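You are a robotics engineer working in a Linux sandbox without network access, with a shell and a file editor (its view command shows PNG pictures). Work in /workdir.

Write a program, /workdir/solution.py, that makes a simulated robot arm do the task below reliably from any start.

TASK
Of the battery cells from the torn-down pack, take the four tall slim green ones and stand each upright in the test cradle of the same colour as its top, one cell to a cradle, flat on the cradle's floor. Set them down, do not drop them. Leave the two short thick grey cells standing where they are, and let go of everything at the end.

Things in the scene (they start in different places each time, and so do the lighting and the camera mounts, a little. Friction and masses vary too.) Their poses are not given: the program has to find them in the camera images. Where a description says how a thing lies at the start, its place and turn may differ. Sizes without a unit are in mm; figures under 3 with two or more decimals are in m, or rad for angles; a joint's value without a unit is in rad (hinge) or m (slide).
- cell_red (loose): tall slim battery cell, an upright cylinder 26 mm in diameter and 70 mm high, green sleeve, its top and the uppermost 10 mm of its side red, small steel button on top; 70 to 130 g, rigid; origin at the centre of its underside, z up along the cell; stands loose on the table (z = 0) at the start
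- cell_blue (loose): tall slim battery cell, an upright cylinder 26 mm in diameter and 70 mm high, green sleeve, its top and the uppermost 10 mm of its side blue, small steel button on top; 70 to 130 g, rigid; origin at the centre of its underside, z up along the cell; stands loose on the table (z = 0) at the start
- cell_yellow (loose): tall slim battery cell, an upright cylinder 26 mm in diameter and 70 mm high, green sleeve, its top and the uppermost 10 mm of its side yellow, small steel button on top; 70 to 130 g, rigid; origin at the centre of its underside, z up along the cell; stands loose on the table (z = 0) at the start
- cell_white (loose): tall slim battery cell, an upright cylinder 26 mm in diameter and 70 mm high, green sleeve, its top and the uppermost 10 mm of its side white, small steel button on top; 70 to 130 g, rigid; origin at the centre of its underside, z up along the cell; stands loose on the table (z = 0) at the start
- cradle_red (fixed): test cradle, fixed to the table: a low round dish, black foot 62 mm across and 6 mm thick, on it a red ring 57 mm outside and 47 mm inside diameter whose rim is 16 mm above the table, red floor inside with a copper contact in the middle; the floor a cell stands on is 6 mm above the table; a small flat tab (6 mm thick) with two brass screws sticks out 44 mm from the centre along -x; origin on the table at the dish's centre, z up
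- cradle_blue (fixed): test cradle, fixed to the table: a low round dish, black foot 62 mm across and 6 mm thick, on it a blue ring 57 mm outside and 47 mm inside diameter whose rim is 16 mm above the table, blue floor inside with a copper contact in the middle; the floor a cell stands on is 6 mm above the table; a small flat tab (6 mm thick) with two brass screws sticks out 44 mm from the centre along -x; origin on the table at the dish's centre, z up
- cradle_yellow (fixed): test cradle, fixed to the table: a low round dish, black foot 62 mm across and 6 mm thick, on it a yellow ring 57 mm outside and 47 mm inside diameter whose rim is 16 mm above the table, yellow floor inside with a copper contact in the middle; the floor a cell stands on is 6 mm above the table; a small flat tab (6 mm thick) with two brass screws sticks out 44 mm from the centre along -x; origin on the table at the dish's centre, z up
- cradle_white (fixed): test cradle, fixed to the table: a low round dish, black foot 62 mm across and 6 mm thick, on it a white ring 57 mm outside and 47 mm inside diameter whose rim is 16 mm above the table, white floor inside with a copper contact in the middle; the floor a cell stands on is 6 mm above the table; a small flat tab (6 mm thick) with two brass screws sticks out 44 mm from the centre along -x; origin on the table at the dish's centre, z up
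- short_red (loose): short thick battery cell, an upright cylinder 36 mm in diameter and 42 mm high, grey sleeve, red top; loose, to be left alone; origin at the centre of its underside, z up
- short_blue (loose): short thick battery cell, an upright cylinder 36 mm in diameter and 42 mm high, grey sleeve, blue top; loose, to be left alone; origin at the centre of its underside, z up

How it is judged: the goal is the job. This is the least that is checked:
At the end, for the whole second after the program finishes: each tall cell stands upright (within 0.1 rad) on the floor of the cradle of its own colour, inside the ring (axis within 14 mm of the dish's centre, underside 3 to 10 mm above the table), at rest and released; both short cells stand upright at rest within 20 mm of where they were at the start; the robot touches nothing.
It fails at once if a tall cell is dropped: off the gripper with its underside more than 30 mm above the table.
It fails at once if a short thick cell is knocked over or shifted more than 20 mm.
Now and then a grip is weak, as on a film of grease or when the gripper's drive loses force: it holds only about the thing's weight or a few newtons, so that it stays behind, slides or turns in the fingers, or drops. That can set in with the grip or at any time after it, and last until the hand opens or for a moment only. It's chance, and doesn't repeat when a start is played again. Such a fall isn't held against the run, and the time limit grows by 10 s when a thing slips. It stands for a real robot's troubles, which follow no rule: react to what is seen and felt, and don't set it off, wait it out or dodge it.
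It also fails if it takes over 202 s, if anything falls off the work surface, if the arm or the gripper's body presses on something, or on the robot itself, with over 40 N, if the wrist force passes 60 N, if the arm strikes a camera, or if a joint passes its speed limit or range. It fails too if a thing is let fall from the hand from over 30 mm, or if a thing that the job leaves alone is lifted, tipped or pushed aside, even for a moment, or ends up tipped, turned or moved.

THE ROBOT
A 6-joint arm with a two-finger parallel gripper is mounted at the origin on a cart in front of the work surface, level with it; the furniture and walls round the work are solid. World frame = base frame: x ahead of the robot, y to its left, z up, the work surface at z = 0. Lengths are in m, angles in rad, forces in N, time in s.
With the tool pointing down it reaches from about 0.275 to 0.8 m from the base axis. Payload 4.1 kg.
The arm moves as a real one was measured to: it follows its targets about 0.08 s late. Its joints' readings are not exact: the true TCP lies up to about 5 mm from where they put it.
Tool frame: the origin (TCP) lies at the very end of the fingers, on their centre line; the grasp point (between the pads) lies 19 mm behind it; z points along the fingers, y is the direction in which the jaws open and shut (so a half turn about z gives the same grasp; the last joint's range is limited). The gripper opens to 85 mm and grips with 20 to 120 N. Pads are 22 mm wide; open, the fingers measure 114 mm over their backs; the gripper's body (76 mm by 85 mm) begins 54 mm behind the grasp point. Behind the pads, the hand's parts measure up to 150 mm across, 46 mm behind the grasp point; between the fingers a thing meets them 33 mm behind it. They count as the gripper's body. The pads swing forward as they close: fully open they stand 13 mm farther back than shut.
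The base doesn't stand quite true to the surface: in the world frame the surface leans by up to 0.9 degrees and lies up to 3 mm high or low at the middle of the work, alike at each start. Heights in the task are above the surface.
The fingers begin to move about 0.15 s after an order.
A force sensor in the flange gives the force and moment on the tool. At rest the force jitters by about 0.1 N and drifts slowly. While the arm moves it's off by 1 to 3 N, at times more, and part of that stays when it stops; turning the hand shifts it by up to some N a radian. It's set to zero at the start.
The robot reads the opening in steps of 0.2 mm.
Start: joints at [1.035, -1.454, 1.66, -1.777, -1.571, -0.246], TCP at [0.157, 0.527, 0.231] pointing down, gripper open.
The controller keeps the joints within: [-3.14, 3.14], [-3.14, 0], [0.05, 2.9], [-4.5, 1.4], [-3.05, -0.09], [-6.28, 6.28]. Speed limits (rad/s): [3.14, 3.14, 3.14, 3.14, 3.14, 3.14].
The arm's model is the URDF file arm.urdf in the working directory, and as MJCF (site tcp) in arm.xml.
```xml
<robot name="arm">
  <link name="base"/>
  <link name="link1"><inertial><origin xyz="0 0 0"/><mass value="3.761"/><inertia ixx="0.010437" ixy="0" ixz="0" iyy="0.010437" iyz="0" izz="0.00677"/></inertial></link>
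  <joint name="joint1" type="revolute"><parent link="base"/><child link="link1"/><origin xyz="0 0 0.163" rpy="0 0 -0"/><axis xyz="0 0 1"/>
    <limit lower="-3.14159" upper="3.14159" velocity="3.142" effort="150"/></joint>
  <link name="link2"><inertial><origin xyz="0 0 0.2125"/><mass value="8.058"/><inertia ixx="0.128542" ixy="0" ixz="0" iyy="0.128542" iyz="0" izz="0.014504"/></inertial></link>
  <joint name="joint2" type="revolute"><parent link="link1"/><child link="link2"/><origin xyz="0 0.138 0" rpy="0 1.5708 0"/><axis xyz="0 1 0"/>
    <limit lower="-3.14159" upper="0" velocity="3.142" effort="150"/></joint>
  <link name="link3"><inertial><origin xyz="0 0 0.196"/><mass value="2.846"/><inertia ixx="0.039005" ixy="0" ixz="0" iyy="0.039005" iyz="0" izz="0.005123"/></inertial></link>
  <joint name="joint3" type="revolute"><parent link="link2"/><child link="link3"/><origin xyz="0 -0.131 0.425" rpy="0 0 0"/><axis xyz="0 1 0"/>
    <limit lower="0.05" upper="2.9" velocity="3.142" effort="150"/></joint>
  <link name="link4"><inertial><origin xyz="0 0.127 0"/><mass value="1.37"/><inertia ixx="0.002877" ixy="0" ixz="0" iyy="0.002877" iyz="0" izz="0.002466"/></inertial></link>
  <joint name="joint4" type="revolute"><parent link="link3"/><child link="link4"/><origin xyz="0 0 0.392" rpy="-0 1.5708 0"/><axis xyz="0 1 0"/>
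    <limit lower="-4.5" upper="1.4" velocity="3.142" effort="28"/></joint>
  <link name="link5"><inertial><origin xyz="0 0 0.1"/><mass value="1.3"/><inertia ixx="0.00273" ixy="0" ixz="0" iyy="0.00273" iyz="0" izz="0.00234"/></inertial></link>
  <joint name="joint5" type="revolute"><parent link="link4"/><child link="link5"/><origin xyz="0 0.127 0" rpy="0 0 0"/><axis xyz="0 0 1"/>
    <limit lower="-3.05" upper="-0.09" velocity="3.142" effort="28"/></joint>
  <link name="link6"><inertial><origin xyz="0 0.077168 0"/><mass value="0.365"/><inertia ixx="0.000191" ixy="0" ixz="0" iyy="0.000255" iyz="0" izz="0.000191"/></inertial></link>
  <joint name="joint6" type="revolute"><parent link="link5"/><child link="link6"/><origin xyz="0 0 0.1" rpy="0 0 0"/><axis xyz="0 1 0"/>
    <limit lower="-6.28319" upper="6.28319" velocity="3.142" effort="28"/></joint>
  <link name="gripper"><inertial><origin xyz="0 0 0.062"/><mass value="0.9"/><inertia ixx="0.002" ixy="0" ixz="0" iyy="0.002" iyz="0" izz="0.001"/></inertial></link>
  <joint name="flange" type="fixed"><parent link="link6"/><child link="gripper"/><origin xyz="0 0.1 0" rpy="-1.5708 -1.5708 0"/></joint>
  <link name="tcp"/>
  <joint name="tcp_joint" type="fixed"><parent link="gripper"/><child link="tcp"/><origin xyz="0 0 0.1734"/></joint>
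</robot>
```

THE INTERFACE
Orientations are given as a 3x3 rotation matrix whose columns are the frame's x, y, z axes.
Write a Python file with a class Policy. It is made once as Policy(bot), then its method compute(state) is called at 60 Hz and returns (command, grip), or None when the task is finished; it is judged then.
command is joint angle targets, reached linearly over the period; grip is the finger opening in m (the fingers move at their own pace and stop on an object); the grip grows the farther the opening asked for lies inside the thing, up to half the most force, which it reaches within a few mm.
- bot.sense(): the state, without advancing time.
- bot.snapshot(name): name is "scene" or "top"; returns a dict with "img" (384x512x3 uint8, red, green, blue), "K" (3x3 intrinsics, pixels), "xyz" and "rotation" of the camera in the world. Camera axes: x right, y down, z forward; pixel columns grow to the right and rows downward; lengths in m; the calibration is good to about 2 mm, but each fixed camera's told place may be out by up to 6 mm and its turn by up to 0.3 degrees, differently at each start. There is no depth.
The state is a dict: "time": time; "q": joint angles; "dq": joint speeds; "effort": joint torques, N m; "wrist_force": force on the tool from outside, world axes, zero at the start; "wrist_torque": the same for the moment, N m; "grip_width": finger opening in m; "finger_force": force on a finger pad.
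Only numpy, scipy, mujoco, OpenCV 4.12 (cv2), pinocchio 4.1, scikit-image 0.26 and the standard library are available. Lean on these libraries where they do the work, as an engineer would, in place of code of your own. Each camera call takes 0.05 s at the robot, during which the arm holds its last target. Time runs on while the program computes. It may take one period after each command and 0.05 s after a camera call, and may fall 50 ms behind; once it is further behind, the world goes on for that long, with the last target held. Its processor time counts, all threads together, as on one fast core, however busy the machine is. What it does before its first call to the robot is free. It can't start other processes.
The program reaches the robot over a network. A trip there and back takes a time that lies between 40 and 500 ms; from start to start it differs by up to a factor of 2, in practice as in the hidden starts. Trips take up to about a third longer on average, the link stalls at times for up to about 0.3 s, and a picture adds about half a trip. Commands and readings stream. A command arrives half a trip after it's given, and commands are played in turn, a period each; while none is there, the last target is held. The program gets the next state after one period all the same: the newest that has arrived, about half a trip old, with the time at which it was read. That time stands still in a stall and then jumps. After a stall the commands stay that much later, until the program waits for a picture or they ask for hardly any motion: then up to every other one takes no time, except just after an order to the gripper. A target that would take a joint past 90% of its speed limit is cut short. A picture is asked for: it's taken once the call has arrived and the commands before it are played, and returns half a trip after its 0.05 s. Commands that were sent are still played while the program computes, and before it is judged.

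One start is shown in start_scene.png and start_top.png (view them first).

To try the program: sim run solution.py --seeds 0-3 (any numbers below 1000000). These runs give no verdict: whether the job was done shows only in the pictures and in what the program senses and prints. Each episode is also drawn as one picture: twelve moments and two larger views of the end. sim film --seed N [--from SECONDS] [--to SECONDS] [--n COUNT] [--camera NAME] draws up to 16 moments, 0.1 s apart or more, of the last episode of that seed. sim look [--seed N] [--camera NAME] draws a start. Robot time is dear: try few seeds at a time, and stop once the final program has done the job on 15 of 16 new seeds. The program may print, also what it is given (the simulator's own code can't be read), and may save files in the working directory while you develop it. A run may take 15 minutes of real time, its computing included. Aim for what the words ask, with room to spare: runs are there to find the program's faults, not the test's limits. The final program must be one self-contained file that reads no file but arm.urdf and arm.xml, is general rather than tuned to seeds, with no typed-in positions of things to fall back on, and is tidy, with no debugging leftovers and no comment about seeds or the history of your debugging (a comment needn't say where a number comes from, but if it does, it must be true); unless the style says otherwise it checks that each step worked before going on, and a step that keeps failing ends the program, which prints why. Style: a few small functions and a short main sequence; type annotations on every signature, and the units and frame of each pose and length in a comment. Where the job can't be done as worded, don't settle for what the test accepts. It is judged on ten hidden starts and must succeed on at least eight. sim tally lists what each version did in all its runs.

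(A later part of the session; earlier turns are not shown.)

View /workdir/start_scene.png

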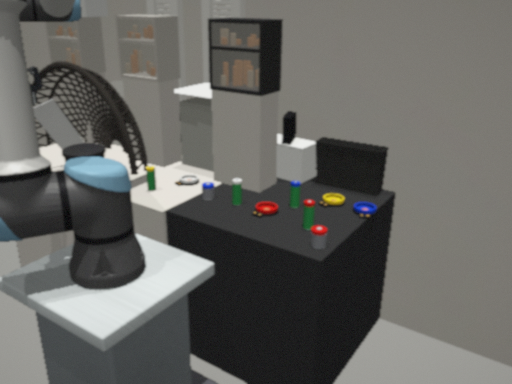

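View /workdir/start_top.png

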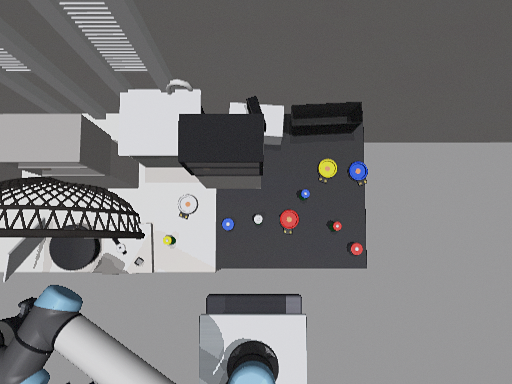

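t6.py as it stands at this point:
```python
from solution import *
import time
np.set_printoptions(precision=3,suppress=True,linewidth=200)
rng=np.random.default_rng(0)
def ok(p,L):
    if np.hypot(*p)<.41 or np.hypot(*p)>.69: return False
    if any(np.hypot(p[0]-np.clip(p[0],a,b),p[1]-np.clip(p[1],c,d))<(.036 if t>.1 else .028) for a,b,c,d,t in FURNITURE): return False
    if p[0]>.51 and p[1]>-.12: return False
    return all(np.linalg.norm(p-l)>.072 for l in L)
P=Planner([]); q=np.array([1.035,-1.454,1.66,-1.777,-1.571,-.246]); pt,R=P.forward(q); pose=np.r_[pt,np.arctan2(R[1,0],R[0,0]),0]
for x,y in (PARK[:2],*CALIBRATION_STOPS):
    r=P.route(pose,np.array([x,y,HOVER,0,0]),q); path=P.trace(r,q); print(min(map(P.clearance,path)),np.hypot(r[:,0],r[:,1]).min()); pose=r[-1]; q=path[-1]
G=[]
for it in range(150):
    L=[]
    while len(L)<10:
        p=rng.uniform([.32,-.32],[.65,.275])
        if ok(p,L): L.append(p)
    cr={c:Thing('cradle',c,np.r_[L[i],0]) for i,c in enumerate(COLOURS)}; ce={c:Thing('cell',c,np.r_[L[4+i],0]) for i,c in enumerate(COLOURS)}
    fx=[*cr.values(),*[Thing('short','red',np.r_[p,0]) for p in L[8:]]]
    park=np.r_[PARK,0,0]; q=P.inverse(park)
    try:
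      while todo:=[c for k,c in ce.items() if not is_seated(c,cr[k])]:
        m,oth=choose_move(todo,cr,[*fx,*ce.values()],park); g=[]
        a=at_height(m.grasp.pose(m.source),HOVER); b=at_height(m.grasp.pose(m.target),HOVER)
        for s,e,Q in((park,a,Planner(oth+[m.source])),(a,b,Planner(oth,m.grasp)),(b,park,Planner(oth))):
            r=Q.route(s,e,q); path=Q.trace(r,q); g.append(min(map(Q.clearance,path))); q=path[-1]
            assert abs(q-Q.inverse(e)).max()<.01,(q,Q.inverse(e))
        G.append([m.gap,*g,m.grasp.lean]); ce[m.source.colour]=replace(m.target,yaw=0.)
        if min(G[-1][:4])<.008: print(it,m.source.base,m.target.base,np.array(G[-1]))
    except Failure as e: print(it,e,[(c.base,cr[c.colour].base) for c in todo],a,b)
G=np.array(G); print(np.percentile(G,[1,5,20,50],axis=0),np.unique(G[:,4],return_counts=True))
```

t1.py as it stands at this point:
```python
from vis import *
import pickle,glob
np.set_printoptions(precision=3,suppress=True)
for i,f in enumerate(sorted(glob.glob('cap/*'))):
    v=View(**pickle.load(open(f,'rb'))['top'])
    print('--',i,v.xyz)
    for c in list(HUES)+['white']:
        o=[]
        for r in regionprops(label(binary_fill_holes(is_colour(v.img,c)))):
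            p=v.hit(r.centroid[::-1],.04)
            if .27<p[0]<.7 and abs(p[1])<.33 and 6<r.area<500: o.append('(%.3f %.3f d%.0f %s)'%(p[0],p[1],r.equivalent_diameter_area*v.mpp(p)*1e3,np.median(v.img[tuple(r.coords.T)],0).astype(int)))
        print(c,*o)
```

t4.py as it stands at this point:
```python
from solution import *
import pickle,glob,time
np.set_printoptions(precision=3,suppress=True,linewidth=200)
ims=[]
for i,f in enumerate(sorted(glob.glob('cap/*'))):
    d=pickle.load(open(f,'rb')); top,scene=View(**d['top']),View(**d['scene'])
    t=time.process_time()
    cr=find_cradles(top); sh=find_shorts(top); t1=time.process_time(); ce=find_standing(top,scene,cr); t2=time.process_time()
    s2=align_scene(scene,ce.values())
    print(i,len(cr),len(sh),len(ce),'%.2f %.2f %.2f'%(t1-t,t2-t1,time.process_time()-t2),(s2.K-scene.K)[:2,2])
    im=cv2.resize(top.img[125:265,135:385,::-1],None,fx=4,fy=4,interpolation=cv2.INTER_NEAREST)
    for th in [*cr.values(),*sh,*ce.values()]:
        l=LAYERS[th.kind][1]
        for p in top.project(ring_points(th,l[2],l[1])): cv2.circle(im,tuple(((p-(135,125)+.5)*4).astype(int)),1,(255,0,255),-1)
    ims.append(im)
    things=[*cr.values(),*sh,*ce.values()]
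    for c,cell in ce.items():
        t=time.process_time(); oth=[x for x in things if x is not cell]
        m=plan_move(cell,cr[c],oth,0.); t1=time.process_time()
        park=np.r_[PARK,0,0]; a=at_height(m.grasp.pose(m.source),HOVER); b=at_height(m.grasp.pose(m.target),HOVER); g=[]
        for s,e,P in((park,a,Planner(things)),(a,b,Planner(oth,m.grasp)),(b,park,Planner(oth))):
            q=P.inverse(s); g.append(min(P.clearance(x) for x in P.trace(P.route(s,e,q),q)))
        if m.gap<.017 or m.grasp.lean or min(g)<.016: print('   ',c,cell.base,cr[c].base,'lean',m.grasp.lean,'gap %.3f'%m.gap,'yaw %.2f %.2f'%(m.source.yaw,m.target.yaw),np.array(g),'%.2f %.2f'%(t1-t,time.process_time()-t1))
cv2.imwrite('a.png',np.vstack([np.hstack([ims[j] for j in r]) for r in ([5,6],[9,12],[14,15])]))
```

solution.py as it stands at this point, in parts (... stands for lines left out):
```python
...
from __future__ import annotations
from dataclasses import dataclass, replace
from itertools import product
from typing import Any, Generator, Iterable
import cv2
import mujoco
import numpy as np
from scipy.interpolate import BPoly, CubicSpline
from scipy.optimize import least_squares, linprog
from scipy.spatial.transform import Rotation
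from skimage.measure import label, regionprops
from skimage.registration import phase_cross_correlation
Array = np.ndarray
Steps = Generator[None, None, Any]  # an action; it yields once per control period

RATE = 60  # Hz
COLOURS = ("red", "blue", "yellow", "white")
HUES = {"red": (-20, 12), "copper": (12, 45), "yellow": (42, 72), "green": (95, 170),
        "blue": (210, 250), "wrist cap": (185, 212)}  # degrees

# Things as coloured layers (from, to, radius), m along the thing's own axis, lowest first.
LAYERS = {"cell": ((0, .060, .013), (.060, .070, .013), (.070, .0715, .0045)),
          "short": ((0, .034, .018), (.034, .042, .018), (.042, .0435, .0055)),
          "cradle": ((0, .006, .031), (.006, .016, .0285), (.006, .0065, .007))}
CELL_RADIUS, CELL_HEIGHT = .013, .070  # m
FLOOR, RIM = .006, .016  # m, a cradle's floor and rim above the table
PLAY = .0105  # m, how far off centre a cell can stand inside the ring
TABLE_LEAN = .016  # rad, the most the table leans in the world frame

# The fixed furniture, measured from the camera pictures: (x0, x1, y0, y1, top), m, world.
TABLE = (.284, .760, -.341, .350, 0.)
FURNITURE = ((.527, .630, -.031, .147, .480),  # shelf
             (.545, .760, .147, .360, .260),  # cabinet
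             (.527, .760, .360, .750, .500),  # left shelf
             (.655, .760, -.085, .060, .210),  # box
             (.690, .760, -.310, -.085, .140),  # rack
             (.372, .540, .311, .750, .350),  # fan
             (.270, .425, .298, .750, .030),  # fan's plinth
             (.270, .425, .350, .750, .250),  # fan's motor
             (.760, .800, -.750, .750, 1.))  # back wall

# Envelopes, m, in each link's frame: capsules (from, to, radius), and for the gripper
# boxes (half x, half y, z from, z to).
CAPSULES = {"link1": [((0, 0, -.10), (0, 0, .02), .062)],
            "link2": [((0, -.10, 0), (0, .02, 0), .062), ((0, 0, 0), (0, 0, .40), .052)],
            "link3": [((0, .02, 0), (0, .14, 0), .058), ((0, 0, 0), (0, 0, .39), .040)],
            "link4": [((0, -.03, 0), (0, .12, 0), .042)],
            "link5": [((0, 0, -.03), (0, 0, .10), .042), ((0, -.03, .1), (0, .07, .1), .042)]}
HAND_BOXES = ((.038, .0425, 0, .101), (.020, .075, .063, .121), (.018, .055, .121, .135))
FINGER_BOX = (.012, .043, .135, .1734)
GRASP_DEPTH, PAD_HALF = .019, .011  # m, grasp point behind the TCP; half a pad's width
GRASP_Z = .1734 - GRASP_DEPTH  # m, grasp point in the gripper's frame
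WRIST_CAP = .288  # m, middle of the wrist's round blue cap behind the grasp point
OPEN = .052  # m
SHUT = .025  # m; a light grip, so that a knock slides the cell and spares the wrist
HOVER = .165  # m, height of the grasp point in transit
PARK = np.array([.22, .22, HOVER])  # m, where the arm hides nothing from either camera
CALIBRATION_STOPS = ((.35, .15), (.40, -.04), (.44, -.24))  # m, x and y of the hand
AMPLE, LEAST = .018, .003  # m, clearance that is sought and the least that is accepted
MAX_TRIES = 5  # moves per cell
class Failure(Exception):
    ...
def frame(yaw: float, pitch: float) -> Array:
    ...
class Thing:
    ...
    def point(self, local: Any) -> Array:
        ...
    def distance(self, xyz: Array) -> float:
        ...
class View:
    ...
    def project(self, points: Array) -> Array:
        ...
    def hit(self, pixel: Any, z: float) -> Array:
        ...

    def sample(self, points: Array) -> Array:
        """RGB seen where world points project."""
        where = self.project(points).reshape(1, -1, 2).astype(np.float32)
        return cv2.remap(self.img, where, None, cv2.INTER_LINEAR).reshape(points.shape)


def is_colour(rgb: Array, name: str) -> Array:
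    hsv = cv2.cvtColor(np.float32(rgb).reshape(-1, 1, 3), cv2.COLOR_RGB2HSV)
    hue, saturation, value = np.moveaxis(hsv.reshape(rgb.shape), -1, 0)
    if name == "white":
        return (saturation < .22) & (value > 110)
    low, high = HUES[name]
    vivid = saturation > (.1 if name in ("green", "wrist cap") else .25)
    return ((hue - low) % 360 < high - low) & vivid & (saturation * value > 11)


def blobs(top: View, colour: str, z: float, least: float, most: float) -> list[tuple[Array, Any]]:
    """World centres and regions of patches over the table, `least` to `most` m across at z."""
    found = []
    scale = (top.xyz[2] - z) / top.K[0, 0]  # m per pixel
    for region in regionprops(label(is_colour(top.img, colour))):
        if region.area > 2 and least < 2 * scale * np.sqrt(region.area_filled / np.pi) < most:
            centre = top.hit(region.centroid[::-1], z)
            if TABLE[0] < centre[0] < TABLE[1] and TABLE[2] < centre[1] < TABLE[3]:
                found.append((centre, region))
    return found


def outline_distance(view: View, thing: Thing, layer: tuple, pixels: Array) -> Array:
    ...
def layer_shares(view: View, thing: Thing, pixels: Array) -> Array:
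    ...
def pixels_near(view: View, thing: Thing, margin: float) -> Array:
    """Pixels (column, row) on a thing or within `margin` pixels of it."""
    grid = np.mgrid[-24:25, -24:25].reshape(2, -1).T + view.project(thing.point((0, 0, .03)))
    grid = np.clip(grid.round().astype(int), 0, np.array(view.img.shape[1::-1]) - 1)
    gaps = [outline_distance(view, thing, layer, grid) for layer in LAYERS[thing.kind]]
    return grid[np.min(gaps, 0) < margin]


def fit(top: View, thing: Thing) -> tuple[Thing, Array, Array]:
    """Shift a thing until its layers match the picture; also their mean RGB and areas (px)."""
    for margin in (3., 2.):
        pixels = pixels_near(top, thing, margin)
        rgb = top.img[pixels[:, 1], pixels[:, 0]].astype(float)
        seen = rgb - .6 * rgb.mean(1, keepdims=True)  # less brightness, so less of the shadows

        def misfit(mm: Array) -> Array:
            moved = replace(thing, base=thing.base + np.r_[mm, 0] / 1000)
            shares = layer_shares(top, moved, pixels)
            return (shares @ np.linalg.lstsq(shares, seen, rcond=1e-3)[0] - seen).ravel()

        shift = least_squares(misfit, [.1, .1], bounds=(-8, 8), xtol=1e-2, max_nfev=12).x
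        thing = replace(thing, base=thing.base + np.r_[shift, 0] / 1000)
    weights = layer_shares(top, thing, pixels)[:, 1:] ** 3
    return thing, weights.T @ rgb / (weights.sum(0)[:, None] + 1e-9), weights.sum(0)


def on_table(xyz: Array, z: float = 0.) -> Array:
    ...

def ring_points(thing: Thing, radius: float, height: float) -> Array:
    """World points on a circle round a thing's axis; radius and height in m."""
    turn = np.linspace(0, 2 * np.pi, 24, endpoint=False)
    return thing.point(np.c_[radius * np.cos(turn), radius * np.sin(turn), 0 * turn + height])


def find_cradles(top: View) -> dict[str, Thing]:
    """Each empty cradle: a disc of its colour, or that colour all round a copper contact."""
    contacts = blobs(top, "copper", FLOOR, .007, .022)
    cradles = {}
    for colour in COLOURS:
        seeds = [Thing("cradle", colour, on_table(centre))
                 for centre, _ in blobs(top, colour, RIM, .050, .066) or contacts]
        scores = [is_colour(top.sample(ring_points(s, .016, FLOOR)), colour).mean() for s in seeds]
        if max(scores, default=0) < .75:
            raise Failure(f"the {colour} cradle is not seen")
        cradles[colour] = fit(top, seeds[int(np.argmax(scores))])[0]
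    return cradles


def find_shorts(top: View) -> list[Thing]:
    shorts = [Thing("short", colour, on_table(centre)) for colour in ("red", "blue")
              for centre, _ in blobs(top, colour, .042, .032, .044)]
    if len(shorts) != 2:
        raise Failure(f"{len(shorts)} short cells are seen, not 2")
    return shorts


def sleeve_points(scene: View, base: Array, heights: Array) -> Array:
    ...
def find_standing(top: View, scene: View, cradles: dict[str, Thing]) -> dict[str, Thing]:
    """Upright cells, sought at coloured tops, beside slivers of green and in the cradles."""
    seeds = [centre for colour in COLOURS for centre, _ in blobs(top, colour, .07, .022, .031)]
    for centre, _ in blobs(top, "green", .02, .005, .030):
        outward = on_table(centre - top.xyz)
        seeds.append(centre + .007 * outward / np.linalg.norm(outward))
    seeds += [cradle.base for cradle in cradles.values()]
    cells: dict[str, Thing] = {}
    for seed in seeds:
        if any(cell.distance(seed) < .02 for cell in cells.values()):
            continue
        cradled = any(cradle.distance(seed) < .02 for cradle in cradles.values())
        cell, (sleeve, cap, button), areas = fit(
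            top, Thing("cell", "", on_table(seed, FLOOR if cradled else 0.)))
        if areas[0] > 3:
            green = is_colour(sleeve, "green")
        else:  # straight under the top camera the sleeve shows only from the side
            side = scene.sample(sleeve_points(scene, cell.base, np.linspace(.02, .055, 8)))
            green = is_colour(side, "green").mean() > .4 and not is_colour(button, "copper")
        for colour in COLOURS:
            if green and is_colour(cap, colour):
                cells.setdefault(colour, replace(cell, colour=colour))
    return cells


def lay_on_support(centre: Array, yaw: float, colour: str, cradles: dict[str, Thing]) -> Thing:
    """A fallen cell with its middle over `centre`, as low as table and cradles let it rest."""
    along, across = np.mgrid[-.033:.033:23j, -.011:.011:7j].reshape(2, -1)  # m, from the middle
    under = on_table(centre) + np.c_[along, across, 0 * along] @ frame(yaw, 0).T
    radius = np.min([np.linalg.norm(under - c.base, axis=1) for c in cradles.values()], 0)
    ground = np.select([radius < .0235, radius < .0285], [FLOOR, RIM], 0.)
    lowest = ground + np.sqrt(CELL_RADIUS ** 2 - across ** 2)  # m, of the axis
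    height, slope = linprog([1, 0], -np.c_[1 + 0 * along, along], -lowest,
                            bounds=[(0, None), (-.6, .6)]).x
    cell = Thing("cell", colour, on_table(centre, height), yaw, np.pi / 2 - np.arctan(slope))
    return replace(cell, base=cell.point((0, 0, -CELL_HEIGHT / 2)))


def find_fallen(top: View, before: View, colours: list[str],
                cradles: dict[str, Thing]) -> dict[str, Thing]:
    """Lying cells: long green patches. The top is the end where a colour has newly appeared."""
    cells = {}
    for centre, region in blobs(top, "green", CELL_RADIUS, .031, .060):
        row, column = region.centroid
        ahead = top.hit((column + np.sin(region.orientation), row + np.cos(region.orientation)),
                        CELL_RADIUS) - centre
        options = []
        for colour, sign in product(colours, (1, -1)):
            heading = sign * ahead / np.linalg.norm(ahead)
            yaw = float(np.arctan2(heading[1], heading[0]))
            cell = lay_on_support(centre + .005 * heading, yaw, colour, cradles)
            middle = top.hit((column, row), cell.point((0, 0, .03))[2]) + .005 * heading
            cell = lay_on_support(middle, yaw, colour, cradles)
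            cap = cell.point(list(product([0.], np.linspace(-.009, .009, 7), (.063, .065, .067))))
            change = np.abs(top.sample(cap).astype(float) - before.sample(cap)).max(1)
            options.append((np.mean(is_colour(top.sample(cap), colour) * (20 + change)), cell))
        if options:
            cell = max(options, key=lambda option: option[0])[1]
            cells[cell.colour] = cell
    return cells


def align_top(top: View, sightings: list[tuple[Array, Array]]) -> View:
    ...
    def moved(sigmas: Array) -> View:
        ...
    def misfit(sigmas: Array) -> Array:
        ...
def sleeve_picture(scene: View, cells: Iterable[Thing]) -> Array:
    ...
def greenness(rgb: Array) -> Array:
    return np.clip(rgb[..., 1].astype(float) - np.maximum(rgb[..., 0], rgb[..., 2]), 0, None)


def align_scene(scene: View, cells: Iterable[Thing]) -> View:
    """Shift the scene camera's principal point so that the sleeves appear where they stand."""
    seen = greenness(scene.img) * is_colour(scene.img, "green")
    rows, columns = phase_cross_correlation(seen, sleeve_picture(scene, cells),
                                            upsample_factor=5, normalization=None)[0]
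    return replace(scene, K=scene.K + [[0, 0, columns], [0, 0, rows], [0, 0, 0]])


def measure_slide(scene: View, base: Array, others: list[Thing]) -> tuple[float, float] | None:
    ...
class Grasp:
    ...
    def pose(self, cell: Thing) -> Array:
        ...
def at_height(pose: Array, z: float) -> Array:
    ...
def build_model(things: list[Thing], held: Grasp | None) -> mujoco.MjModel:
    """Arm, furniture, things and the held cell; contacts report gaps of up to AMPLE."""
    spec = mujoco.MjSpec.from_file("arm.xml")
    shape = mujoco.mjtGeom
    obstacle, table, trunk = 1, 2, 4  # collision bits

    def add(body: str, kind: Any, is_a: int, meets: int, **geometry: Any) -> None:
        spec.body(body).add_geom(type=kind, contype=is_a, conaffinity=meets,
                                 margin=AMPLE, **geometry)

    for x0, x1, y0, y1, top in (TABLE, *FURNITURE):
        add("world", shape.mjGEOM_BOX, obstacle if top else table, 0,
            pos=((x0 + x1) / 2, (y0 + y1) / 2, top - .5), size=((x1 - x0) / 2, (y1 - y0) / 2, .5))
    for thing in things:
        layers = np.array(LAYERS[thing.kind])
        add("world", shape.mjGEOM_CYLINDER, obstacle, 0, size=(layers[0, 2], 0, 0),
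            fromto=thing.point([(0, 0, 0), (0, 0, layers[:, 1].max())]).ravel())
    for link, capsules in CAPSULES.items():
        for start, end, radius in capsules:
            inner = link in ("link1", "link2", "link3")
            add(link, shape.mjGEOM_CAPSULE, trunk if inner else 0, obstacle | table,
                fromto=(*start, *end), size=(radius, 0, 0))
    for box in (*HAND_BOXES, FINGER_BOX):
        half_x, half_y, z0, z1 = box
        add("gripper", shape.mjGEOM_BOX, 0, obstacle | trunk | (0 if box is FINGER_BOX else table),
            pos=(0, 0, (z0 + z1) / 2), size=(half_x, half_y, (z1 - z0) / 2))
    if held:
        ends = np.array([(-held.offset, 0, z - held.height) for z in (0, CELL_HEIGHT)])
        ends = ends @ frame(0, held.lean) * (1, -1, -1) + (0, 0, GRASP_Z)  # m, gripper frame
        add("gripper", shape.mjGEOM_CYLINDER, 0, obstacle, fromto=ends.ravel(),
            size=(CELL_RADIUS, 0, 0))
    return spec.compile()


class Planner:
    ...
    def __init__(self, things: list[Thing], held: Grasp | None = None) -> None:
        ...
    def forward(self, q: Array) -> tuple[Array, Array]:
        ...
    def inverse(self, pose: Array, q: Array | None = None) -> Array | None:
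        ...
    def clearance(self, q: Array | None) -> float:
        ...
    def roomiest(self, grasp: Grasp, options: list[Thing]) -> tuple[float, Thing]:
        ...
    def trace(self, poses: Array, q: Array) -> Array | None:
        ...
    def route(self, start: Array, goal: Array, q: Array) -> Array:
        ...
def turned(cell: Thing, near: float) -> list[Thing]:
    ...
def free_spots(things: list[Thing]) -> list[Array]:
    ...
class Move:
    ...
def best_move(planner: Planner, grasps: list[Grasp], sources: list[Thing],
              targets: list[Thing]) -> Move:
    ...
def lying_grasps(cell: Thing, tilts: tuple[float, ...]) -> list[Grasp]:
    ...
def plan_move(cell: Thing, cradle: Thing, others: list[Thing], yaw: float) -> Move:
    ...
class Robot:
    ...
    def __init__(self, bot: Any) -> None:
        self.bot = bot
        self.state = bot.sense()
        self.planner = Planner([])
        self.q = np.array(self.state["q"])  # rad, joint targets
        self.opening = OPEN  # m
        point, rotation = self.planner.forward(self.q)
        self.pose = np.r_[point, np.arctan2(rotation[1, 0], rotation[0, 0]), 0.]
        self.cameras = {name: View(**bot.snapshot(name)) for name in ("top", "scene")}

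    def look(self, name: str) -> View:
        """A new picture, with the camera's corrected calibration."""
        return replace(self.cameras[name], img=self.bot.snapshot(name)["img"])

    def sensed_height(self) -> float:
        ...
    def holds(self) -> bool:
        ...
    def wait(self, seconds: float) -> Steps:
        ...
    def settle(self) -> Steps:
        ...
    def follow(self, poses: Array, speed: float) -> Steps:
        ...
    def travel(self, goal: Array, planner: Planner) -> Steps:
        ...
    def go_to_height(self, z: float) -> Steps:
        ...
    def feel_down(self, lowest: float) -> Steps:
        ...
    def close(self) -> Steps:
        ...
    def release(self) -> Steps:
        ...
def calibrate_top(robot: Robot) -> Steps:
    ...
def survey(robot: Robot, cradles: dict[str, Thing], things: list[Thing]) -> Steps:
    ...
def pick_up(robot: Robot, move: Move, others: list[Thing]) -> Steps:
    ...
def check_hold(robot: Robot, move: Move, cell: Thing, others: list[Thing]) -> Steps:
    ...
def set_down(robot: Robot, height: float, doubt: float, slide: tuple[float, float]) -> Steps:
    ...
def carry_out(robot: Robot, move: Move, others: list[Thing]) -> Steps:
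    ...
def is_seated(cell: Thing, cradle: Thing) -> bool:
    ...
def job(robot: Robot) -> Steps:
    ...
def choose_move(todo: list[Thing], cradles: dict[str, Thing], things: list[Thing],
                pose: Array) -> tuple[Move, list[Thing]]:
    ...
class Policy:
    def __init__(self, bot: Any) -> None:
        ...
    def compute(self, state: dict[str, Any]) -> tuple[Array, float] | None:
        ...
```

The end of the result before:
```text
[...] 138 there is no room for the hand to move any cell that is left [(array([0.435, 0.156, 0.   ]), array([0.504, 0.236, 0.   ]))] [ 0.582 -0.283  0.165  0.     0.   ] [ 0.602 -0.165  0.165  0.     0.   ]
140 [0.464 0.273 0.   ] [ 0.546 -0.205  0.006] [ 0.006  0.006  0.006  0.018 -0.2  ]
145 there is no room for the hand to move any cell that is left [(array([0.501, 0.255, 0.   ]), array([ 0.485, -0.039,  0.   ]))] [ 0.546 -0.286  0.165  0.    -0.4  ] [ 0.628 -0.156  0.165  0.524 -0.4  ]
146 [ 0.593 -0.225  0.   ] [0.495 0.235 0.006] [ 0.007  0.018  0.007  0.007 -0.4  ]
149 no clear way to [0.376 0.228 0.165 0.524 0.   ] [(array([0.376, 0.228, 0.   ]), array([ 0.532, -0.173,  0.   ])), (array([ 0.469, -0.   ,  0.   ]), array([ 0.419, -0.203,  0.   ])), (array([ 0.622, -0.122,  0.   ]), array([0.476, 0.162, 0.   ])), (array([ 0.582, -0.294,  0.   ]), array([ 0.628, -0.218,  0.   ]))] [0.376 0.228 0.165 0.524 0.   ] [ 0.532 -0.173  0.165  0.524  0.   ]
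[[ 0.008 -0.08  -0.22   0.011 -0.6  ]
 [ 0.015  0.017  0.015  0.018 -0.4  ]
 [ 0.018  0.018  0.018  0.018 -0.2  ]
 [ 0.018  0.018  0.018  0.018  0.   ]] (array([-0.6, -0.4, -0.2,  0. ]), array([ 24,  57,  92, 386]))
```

```bash
cd /workdir; python - <<'E'
s=open('solution.py').read()
s=s.replace("(.545, .760, .147, .360, .260)","(.580, .760, .147, .350, .260)").replace("(.527, .760, .360, .750, .500)","(.527, .760, .350, .750, .500)")
s=s.replace("(.372, .540, .311, .750, .350),  # fan","(.372, .460, .311, .750, .350),  # fan's rim\n             (.460, .540, .335, .750, .350),  # fan's dome")
s=s.replace('''        half_x, half_y, z0, z1 = box
        add("gripper", shape.mjGEOM_BOX, 0, obstacle | trunk | (0 if box is FINGER_BOX else table),
            pos=(0, 0, (z0 + z1) / 2), size=(half_x, half_y, (z1 - z0) / 2))
''','''        half_x, half_y, *depths = box  # as meshes: MuJoCo's box-to-box gaps are unreliable
        corners = np.ravel(list(product((-half_x, half_x), (-half_y, half_y), depths)))
        add("gripper", shape.mjGEOM_MESH, 0, obstacle | trunk | (0 if box is FINGER_BOX else table),
            meshname=spec.add_mesh(name=str(box), uservert=corners).name)
''')
open('solution.py','w').write(s)
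E
OMP_NUM_THREADS=1 python t6.py | cut -c1-250 &
for s in $(seq 24 120); do p=$(sim look --seed $s --camera top | awk '{print $2}'); mv $p looks/top_$s.png; done; wait
cat > t7.py <<'E'
from solution import *
import solution,pickle,glob
np.set_printoptions(precision=3,suppress=True,linewidth=200)
d=pickle.load(open(sorted(glob.glob('cap/*'))[3],'rb')); ref=View(**d['top'])
sift=cv2.SIFT_create(contrastThreshold=.02); k0,d0=sift.detectAndCompute(cv2.cvtColor(ref.img,cv2.COLOR_RGB2GRAY),None)
allp=[]
def edges(im):
    g=np.log(cv2.cvtColor(im,cv2.COLOR_RGB2GRAY).astype(np.float32)+10); return g[150:290,20:400]
for s in range(121):
    im=cv2.imread(f'looks/top_{s}.png')[...,::-1].copy()
    k1,d1=sift.detectAndCompute(cv2.cvtColor(im,cv2.COLOR_RGB2GRAY),None)
    m=[a for a,b in cv2.BFMatcher().knnMatch(d0,d1,k=2) if a.distance<.8*b.distance and 170<k0[a.queryIdx].pt[1]<330]
    A,_=cv2.estimateAffinePartial2D(np.float32([k0[a.queryIdx].pt for a in m]),np.float32([k1[a.trainIdx].pt for a in m]),ransacReprojThreshold=2)
    W=np.eye(2,3,dtype=np.float32); W[:]=A; W[:,2]+=A[:,:2]@[20,150]
    try: _,W=cv2.findTransformECC(edges(ref.img),np.log(cv2.cvtColor(im,cv2.COLOR_RGB2GRAY).astype(np.float32)+10),W,cv2.MOTION_AFFINE)
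    except cv2.error: pass
    A=W.astype(float); A[:,2]-=A[:,:2]@[20,150]
    top=replace(ref,img=im,K=np.r_[A,[[0,0,1]]]@ref.K)
    scene=View(**{**d['scene'],'img':np.zeros_like(im)+np.uint8([20,120,40])})
    try:
        cr=find_cradles(top); sh=find_shorts(top); ce=find_standing(top,scene,cr)
        if len(ce)<4: print(s,'cells',list(ce))
        if find_fallen(top,top,['red'],cr): print(s,'false fallen')
        T=[*cr.values(),*sh,*ce.values()]
        D=min(a.distance(b.base) for a in T for b in T if a is not b)
        if D<.07: print(s,'close',D)
        allp.append((s,cr,sh,ce))
    except Failure as e: print(s,e)
pickle.dump(allp,open('layouts.pkl','wb'))
im=np.full((900,1500,3),255,np.uint8); px=lambda p:(int(750-p[1]*2000),int((.72-p[0])*2000))
for a,b,c,e,t in FURNITURE: cv2.rectangle(im,px((a,c)),px((b,e)),(0,0,0))
for s,cr,sh,ce in allp:
    for L,col in ((cr.values(),(0,0,255)),(sh,(150,150,150)),(ce.values(),(0,160,0))):
        for t in L: cv2.circle(im,px(t.base),4,col,-1)
cv2.imwrite('a.png',im)
E
OMP_NUM_THREADS=1 python t7.py
```

View /workdir/a.png

```text
0.018 0.3111269837220809
0.018 0.3111269837220809
0.018 0.3766549705927762
0.018 0.4019950248448356
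28 [ 0.483 -0.047  0.   ] [0.507 0.272 0.006] [ 0.004  0.018  0.004  0.004 -0.6  ]
49 [0.502 0.271 0.   ] [ 0.477 -0.289  0.006] [ 0.004  0.004  0.004  0.018 -0.4  ]
122 there is no room for the hand to move any cell that is left [(array([0.506, 0.272, 0.   ]), array([0.455, 0.042, 0.   ]))] [ 0.624 -0.29   0.165  0.     0.   ] [ 0.441 -0.173  0.165  0.     0.   ]
130 [0.509 0.264 0.   ] [ 0.472 -0.011  0.006] [0.004 0.004 0.004 0.013 0.   ]
[[ 0.008  0.01   0.009  0.012 -0.6  ]
 [ 0.015  0.017  0.016  0.017 -0.4  ]
 [ 0.018  0.018  0.018  0.018 -0.2  ]
 [ 0.018  0.018  0.018  0.018  0.   ]] (array([-0.6, -0.4, -0.2,  0. ]), array([ 12,  57, 107, 423]))
3 close 0.06154601678918307
12 close 0.062068929361652904
13 close 0.061621937848450783
16 close 0.06453890498511604
17 cells ['blue', 'yellow', 'white']
23 close 0.06539980585955128
24 close 0.06466527590648666
26 close 0.06416298682025
27 close 0.06848291473854935
29 close 0.0629742691869731
31 close 0.0657830997003544
35 cells ['yellow', 'white']
42 close 0.06284042925503552
44 close 0.06746697098560947
46 close 0.06957969095502871
47 close 0.055619254180950296
58 close 0.05882600036224337
59 close 0.06195672769261306
61 close 0.056404212884544135
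64 close 0.05796291098543258
65 close 0.06233714711744384
67 close 0.06160946089224777
70 close 0.0632242553860155
71 close 0.06353003960118904
72 close 0.06852281937847367
74 close 0.06433178379137733
80 close 0.06416603726030701
82 close 0.06205053942257081
83 close 0.06376035858575095
85 close 0.060708634712325654
89 close 0.06087967579856211
92 close 0.060108004204220175
95 close 0.06428411724932884
96 close 0.06139662153745294
100 close 0.06116130966007291
101 close 0.0635165380907019
103 close 0.0666610399165751
107 close 0.06500517521370489
108 close 0.053638864798294064
109 close 0.05975185620482585
110 close 0.06458398097854394
111 the white cradle is not seen
115 cells ['red', 'yellow']
116 close 0.05865796757688697
117 close 0.06971709393249362
118 close 0.06712133551110123
119 close 0.06409720820461613
```

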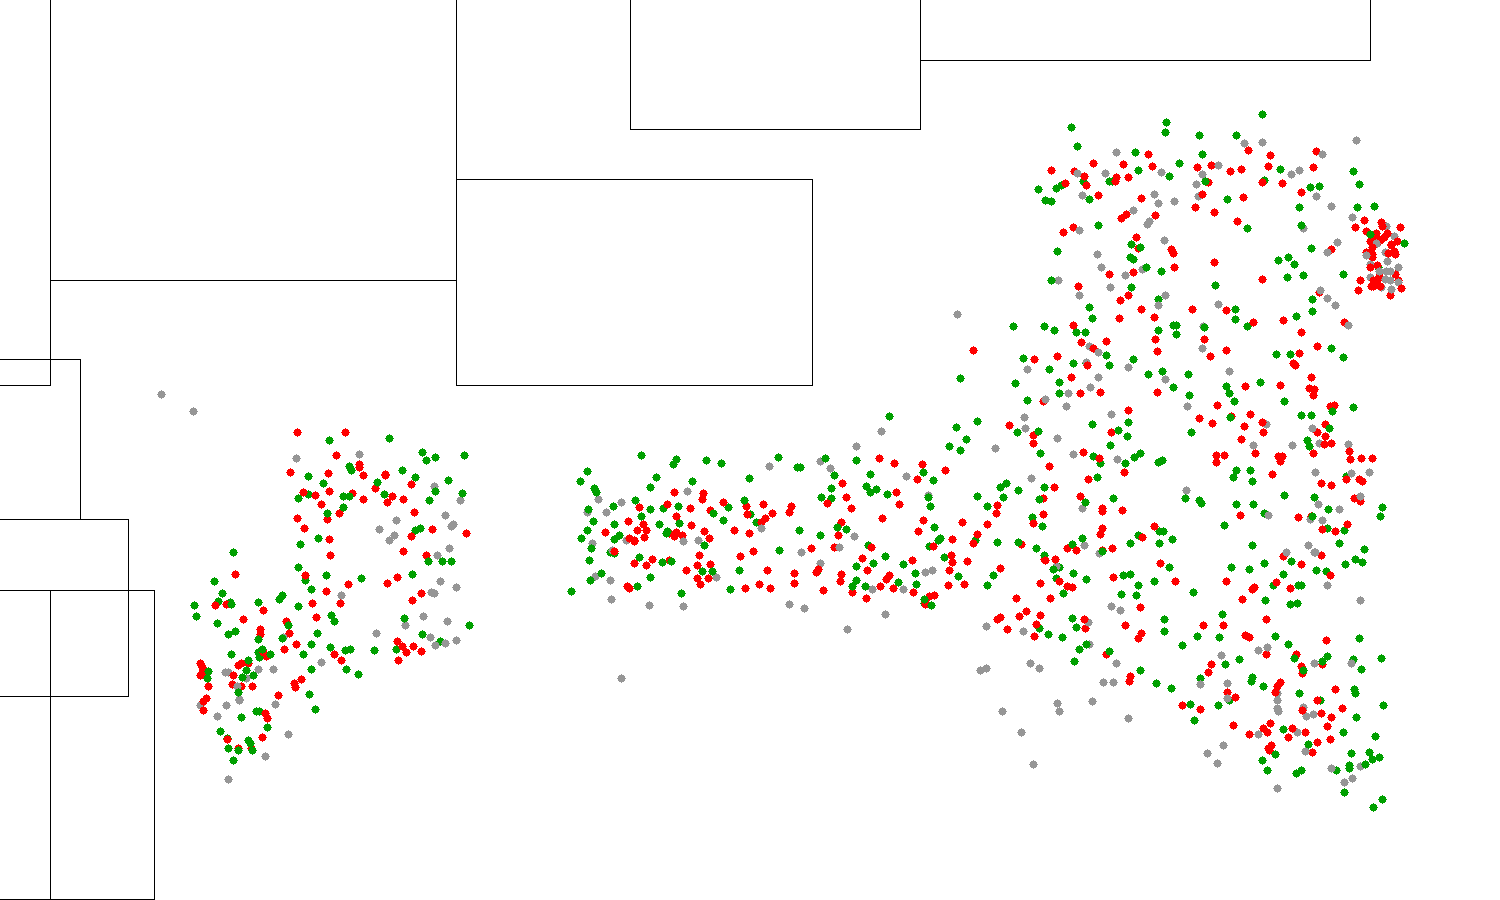

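```bash
cd /workdir; python - <<'E'
import cv2,numpy as np
ims=[cv2.resize(cv2.imread(f'looks/top_{s}.png')[125:265,130:380],None,fx=4,fy=4,interpolation=cv2.INTER_NEAREST) for s in (17,35,111,115)]
cv2.imwrite('m.png',np.vstack([np.hstack(ims[:2]),np.hstack(ims[2:])]))
s=open('t6.py').read()
a=s.index("for it in range(150)"); b=s.index("    park=")
s=s[:a]+"import pickle\nfor it,cr,sh,ce in pickle.load(open('layouts.pkl','rb')):\n    fx=[*cr.values(),*sh]\n"+s[b:]
open('t8.py','w').write(s)
E
OMP_NUM_THREADS=1 python t8.py | cut -c1-250
```

View /workdir/m.png

```text
0.018 0.3111269837220809
0.018 0.3111269837220809
0.018 0.3766549705927762
0.018 0.4019950248448356
108 there is no room for the hand to move any cell that is left [(array([ 0.656, -0.161,  0.   ]), array([ 0.444, -0.002,  0.   ]))] [ 0.523 -0.155  0.165  0.    -0.2  ] [ 0.635 -0.246  0.165  0.    -0.2  ]
[[ 0.013  0.016  0.014  0.017 -0.6  ]
 [ 0.016  0.018  0.017  0.018 -0.4  ]
 [ 0.018  0.018  0.018  0.018 -0.2  ]
 [ 0.018  0.018  0.018  0.018  0.   ]] (array([-0.6, -0.4, -0.2,  0. ]), array([ 10,  36,  78, 350]))
```

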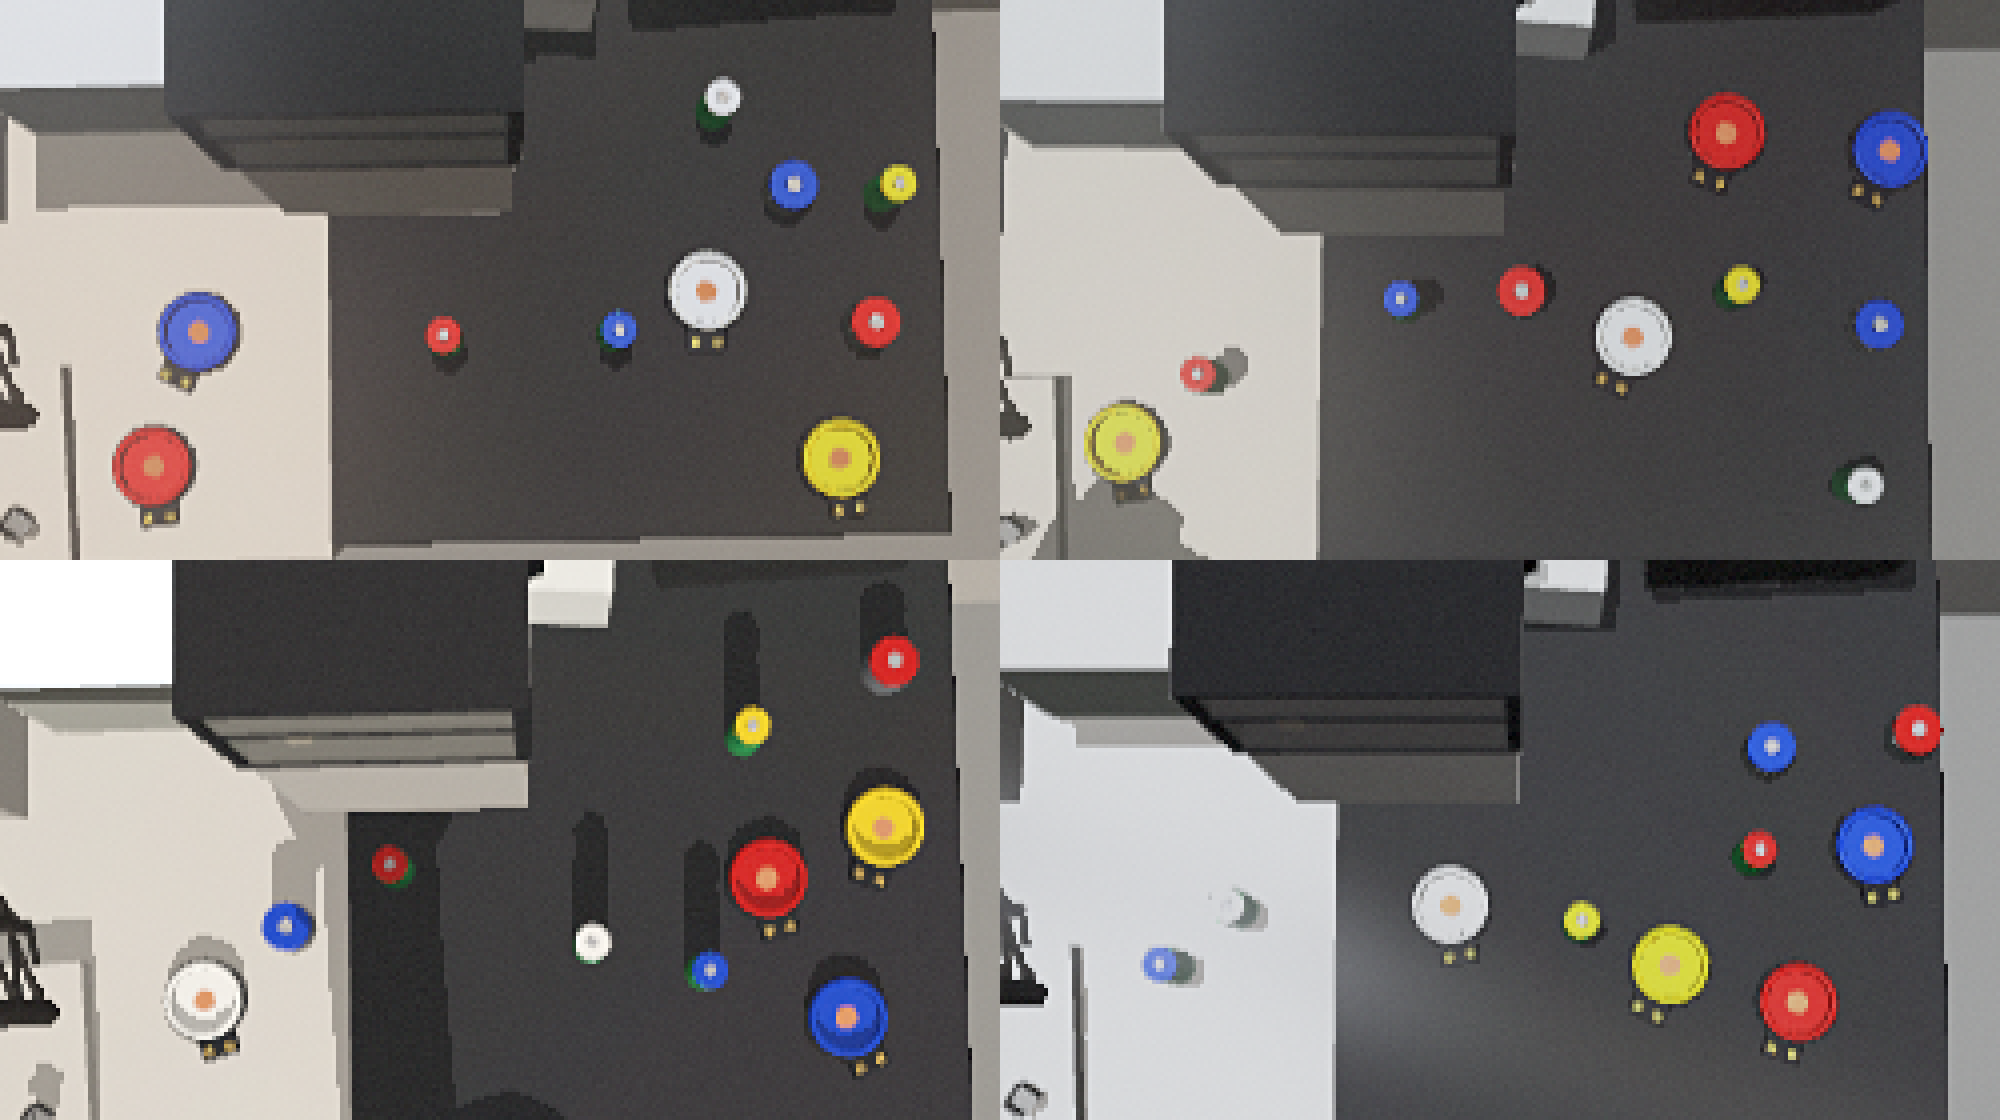

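```bash
cd /workdir; python - <<'E'
s=open('solution.py').read()
a=s.index("def is_colour("); b=s.index("def blobs(")
s=s[:a]+'''def balanced(img: Array) -> Array:
    """A picture as float RGB, rid of the light's tint; the room is mostly grey."""
    pixels = np.float32(img[::4, ::4]).reshape(-1, 3) + 1
    return np.float32(img) / np.median(pixels / pixels.mean(1, keepdims=True), 0)


def is_colour(rgb: Array, name: str) -> Array:
    hsv = cv2.cvtColor(np.float32(rgb).reshape(-1, 1, 3), cv2.COLOR_RGB2HSV)
    hue, saturation, value = np.moveaxis(hsv.reshape(rgb.shape), -1, 0)
    if name == "white":
        return (saturation < .2) & (value > 110)
    low, high, least = HUES[name]
    return ((hue - low) % 360 < high - low) & (saturation > least) & (saturation * value > 9)


'''+s[b:]
a=s.index("HUES = "); b=s.index("\n# Things as")
s=s[:a]+'''# Hue from, hue to (degrees) and least saturation. Glare leaves little colour in the sleeves.
HUES = {"red": (-20, 12, .25), "copper": (12, 45, .25), "yellow": (42, 72, .25),
        "green": (90, 170, .06), "blue": (210, 250, .2), "wrist cap": (185, 212, .1)}
'''+s[b:]
a=s.index("def find_cradles("); b=s.index("def find_shorts(")
s=s[:a]+'''def is_empty(top: View, cradle: Thing) -> bool:
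    """Whether a cradle's copper contact is in view."""
    return is_colour(top.sample(ring_points(cradle, .003, FLOOR)), "copper").mean() > .6


def find_cradles(top: View) -> dict[str, Thing]:
    """Each empty cradle: its colour all round a copper contact."""
    contacts = blobs(top, "copper", FLOOR, .007, .022)
    cradles = {}
    for colour in COLOURS:
        seeds = [Thing("cradle", colour, on_table(centre))
                 for centre, _ in blobs(top, colour, FLOOR, .050, .066) + contacts]
        scores = [is_colour(top.sample(ring_points(seed, .016, FLOOR)), colour).mean()
                  * (1. if is_empty(top, seed) else .8) for seed in seeds]
        if max(scores, default=0) < .75:
            raise Failure(f"the {colour} cradle is not seen")
        cradles[colour] = fit(top, seeds[int(np.argmax(scores))])[0]
    return cradles


'''+s[b:]
a=s.index("    seeds += [cradle.base for"); b=s.index("def lay_on_support(")
s=s[:a]+'''    seeds += [on_table(c.base, FLOOR) for c in cradles.values() if not is_empty(top, c)]
    lying = [region.coords[:, ::-1] for _, region in blobs(top, "green", CELL_RADIUS, *LYING)]
    cells: dict[str, Thing] = {}
    for seed in seeds:
        if (any(cell.distance(seed) < .02 for cell in cells.values()) or
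                any(np.hypot(*(patch - top.project(seed)).T).min() < 4 for patch in lying)):
            continue
        cradled = any(cradle.distance(seed) < .02 for cradle in cradles.values())
        cell, (sleeve, cap, _) = fit(top, Thing("cell", "", on_table(seed, FLOOR * cradled)))
        side = scene.sample(sleeve_points(scene, cell.base, np.linspace(.02, .055, 8)))
        if is_colour(sleeve, "green") or (greenness(side) > 12).mean() > .4:
            for colour in COLOURS:
                if is_colour(cap, colour):
                    cells.setdefault(colour, replace(cell, colour=colour))
    return cells


'''+s[b:]
s=s.replace('''blobs(top, "green", CELL_RADIUS, .031, .060)''','''blobs(top, "green", CELL_RADIUS, *LYING)''')
s=s.replace('''blobs(top, "green", .02, .005, .030)''','''blobs(top, "green", .02, .007, LYING[0])''')
s=s.replace('''TABLE_LEAN =''','''LYING = (.033, .065)  # m, width of a disc as large as a lying sleeve seen from above
TABLE_LEAN =''',1)
s=s.replace("tuple[Thing, Array, Array]","tuple[Thing, Array]").replace("also their mean RGB and areas (px).","also returns their mean RGB.").replace("+ 1e-9), weights.sum(0)","+ 1e-9)")
s=s.replace('''        self.cameras = {name: View(**bot.snapshot(name)) for name in ("top", "scene")}
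''','''        shots = {name: bot.snapshot(name) for name in ("top", "scene")}
        self.cameras = {name: View(**shot | {"img": balanced(shot["img"])})
                        for name, shot in shots.items()}  # each keeps its first picture
''').replace('''img=self.bot.snapshot(name)["img"])''','''img=balanced(self.bot.snapshot(name)["img"]))''')
s=s.replace("rgb[..., 1].astype(float)","rgb[..., 1]").replace("top.sample(cap).astype(float)","top.sample(cap)")
s=s.replace('''greenness(scene.img) * is_colour(scene.img, "green")''','''greenness(scene.img)''')
open('solution.py','w').write(s)
s=open('t7.py').read()
s=s.replace("top=replace(ref,img=im,","top=replace(ref,img=balanced(im),").replace("np.zeros_like(im)+np.uint8([20,120,40])","np.zeros_like(im)+np.float32([20,120,40])").replace("D<.07","D<.053")
s=s.replace("        T=[","        n=len(blobs(top,'green',.02,.007,.033))\n        if n>4: print(s,n,'green')\n        T=[")
open('t7.py','w').write(s)
s=open('t4.py').read()
s=s.replace("    t=time.process_time()\n    cr=","    top=replace(top,img=balanced(top.img)); scene=replace(scene,img=balanced(scene.img))\n    t=time.process_time()\n    cr=")
open('t4.py','w').write(s)
E
OMP_NUM_THREADS=1 python t7.py;  OMP_NUM_THREADS=1 python t4.py | grep -v gap
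```

```text
99 4 short cells are seen, not 2
0 4 2 4 0.21 0.17 0.01 [ 3.8 -0.4]
1 4 2 4 0.19 0.14 0.01 [ 0.4 -0.8]
2 4 2 4 0.18 0.14 0.01 [-3.  -0.8]
3 4 2 4 0.17 0.13 0.01 [-3.   0.4]
4 4 2 4 0.17 0.16 0.01 [ 0.  -0.8]
5 4 2 4 0.17 0.15 0.01 [-0.4 -0.6]
6 4 2 4 0.18 0.13 0.01 [-2.  -2.6]
7 4 2 4 0.20 0.15 0.02 [ 0.2 -2. ]
8 4 2 4 0.16 0.14 0.01 [-0.6  0.6]
9 4 2 4 0.17 0.13 0.01 [-2.2 -1. ]
10 4 2 4 0.17 0.12 0.01 [ 1.  -2.4]
11 4 2 4 0.17 0.13 0.01 [1.8 0.2]
12 4 2 4 0.18 0.14 0.01 [-0.2  0.6]
13 4 2 4 0.18 0.14 0.01 [-0.2 -0.6]
14 4 2 4 0.17 0.13 0.01 [-0.2 -1.6]
15 4 2 4 0.17 0.15 0.01 [ 2.8 -0.4]
[ WARN:0@8.798] global loadsave.cpp:1063 imwrite_ Unsupported depth image for selected encoder is fallbacked to CV_8U.
```

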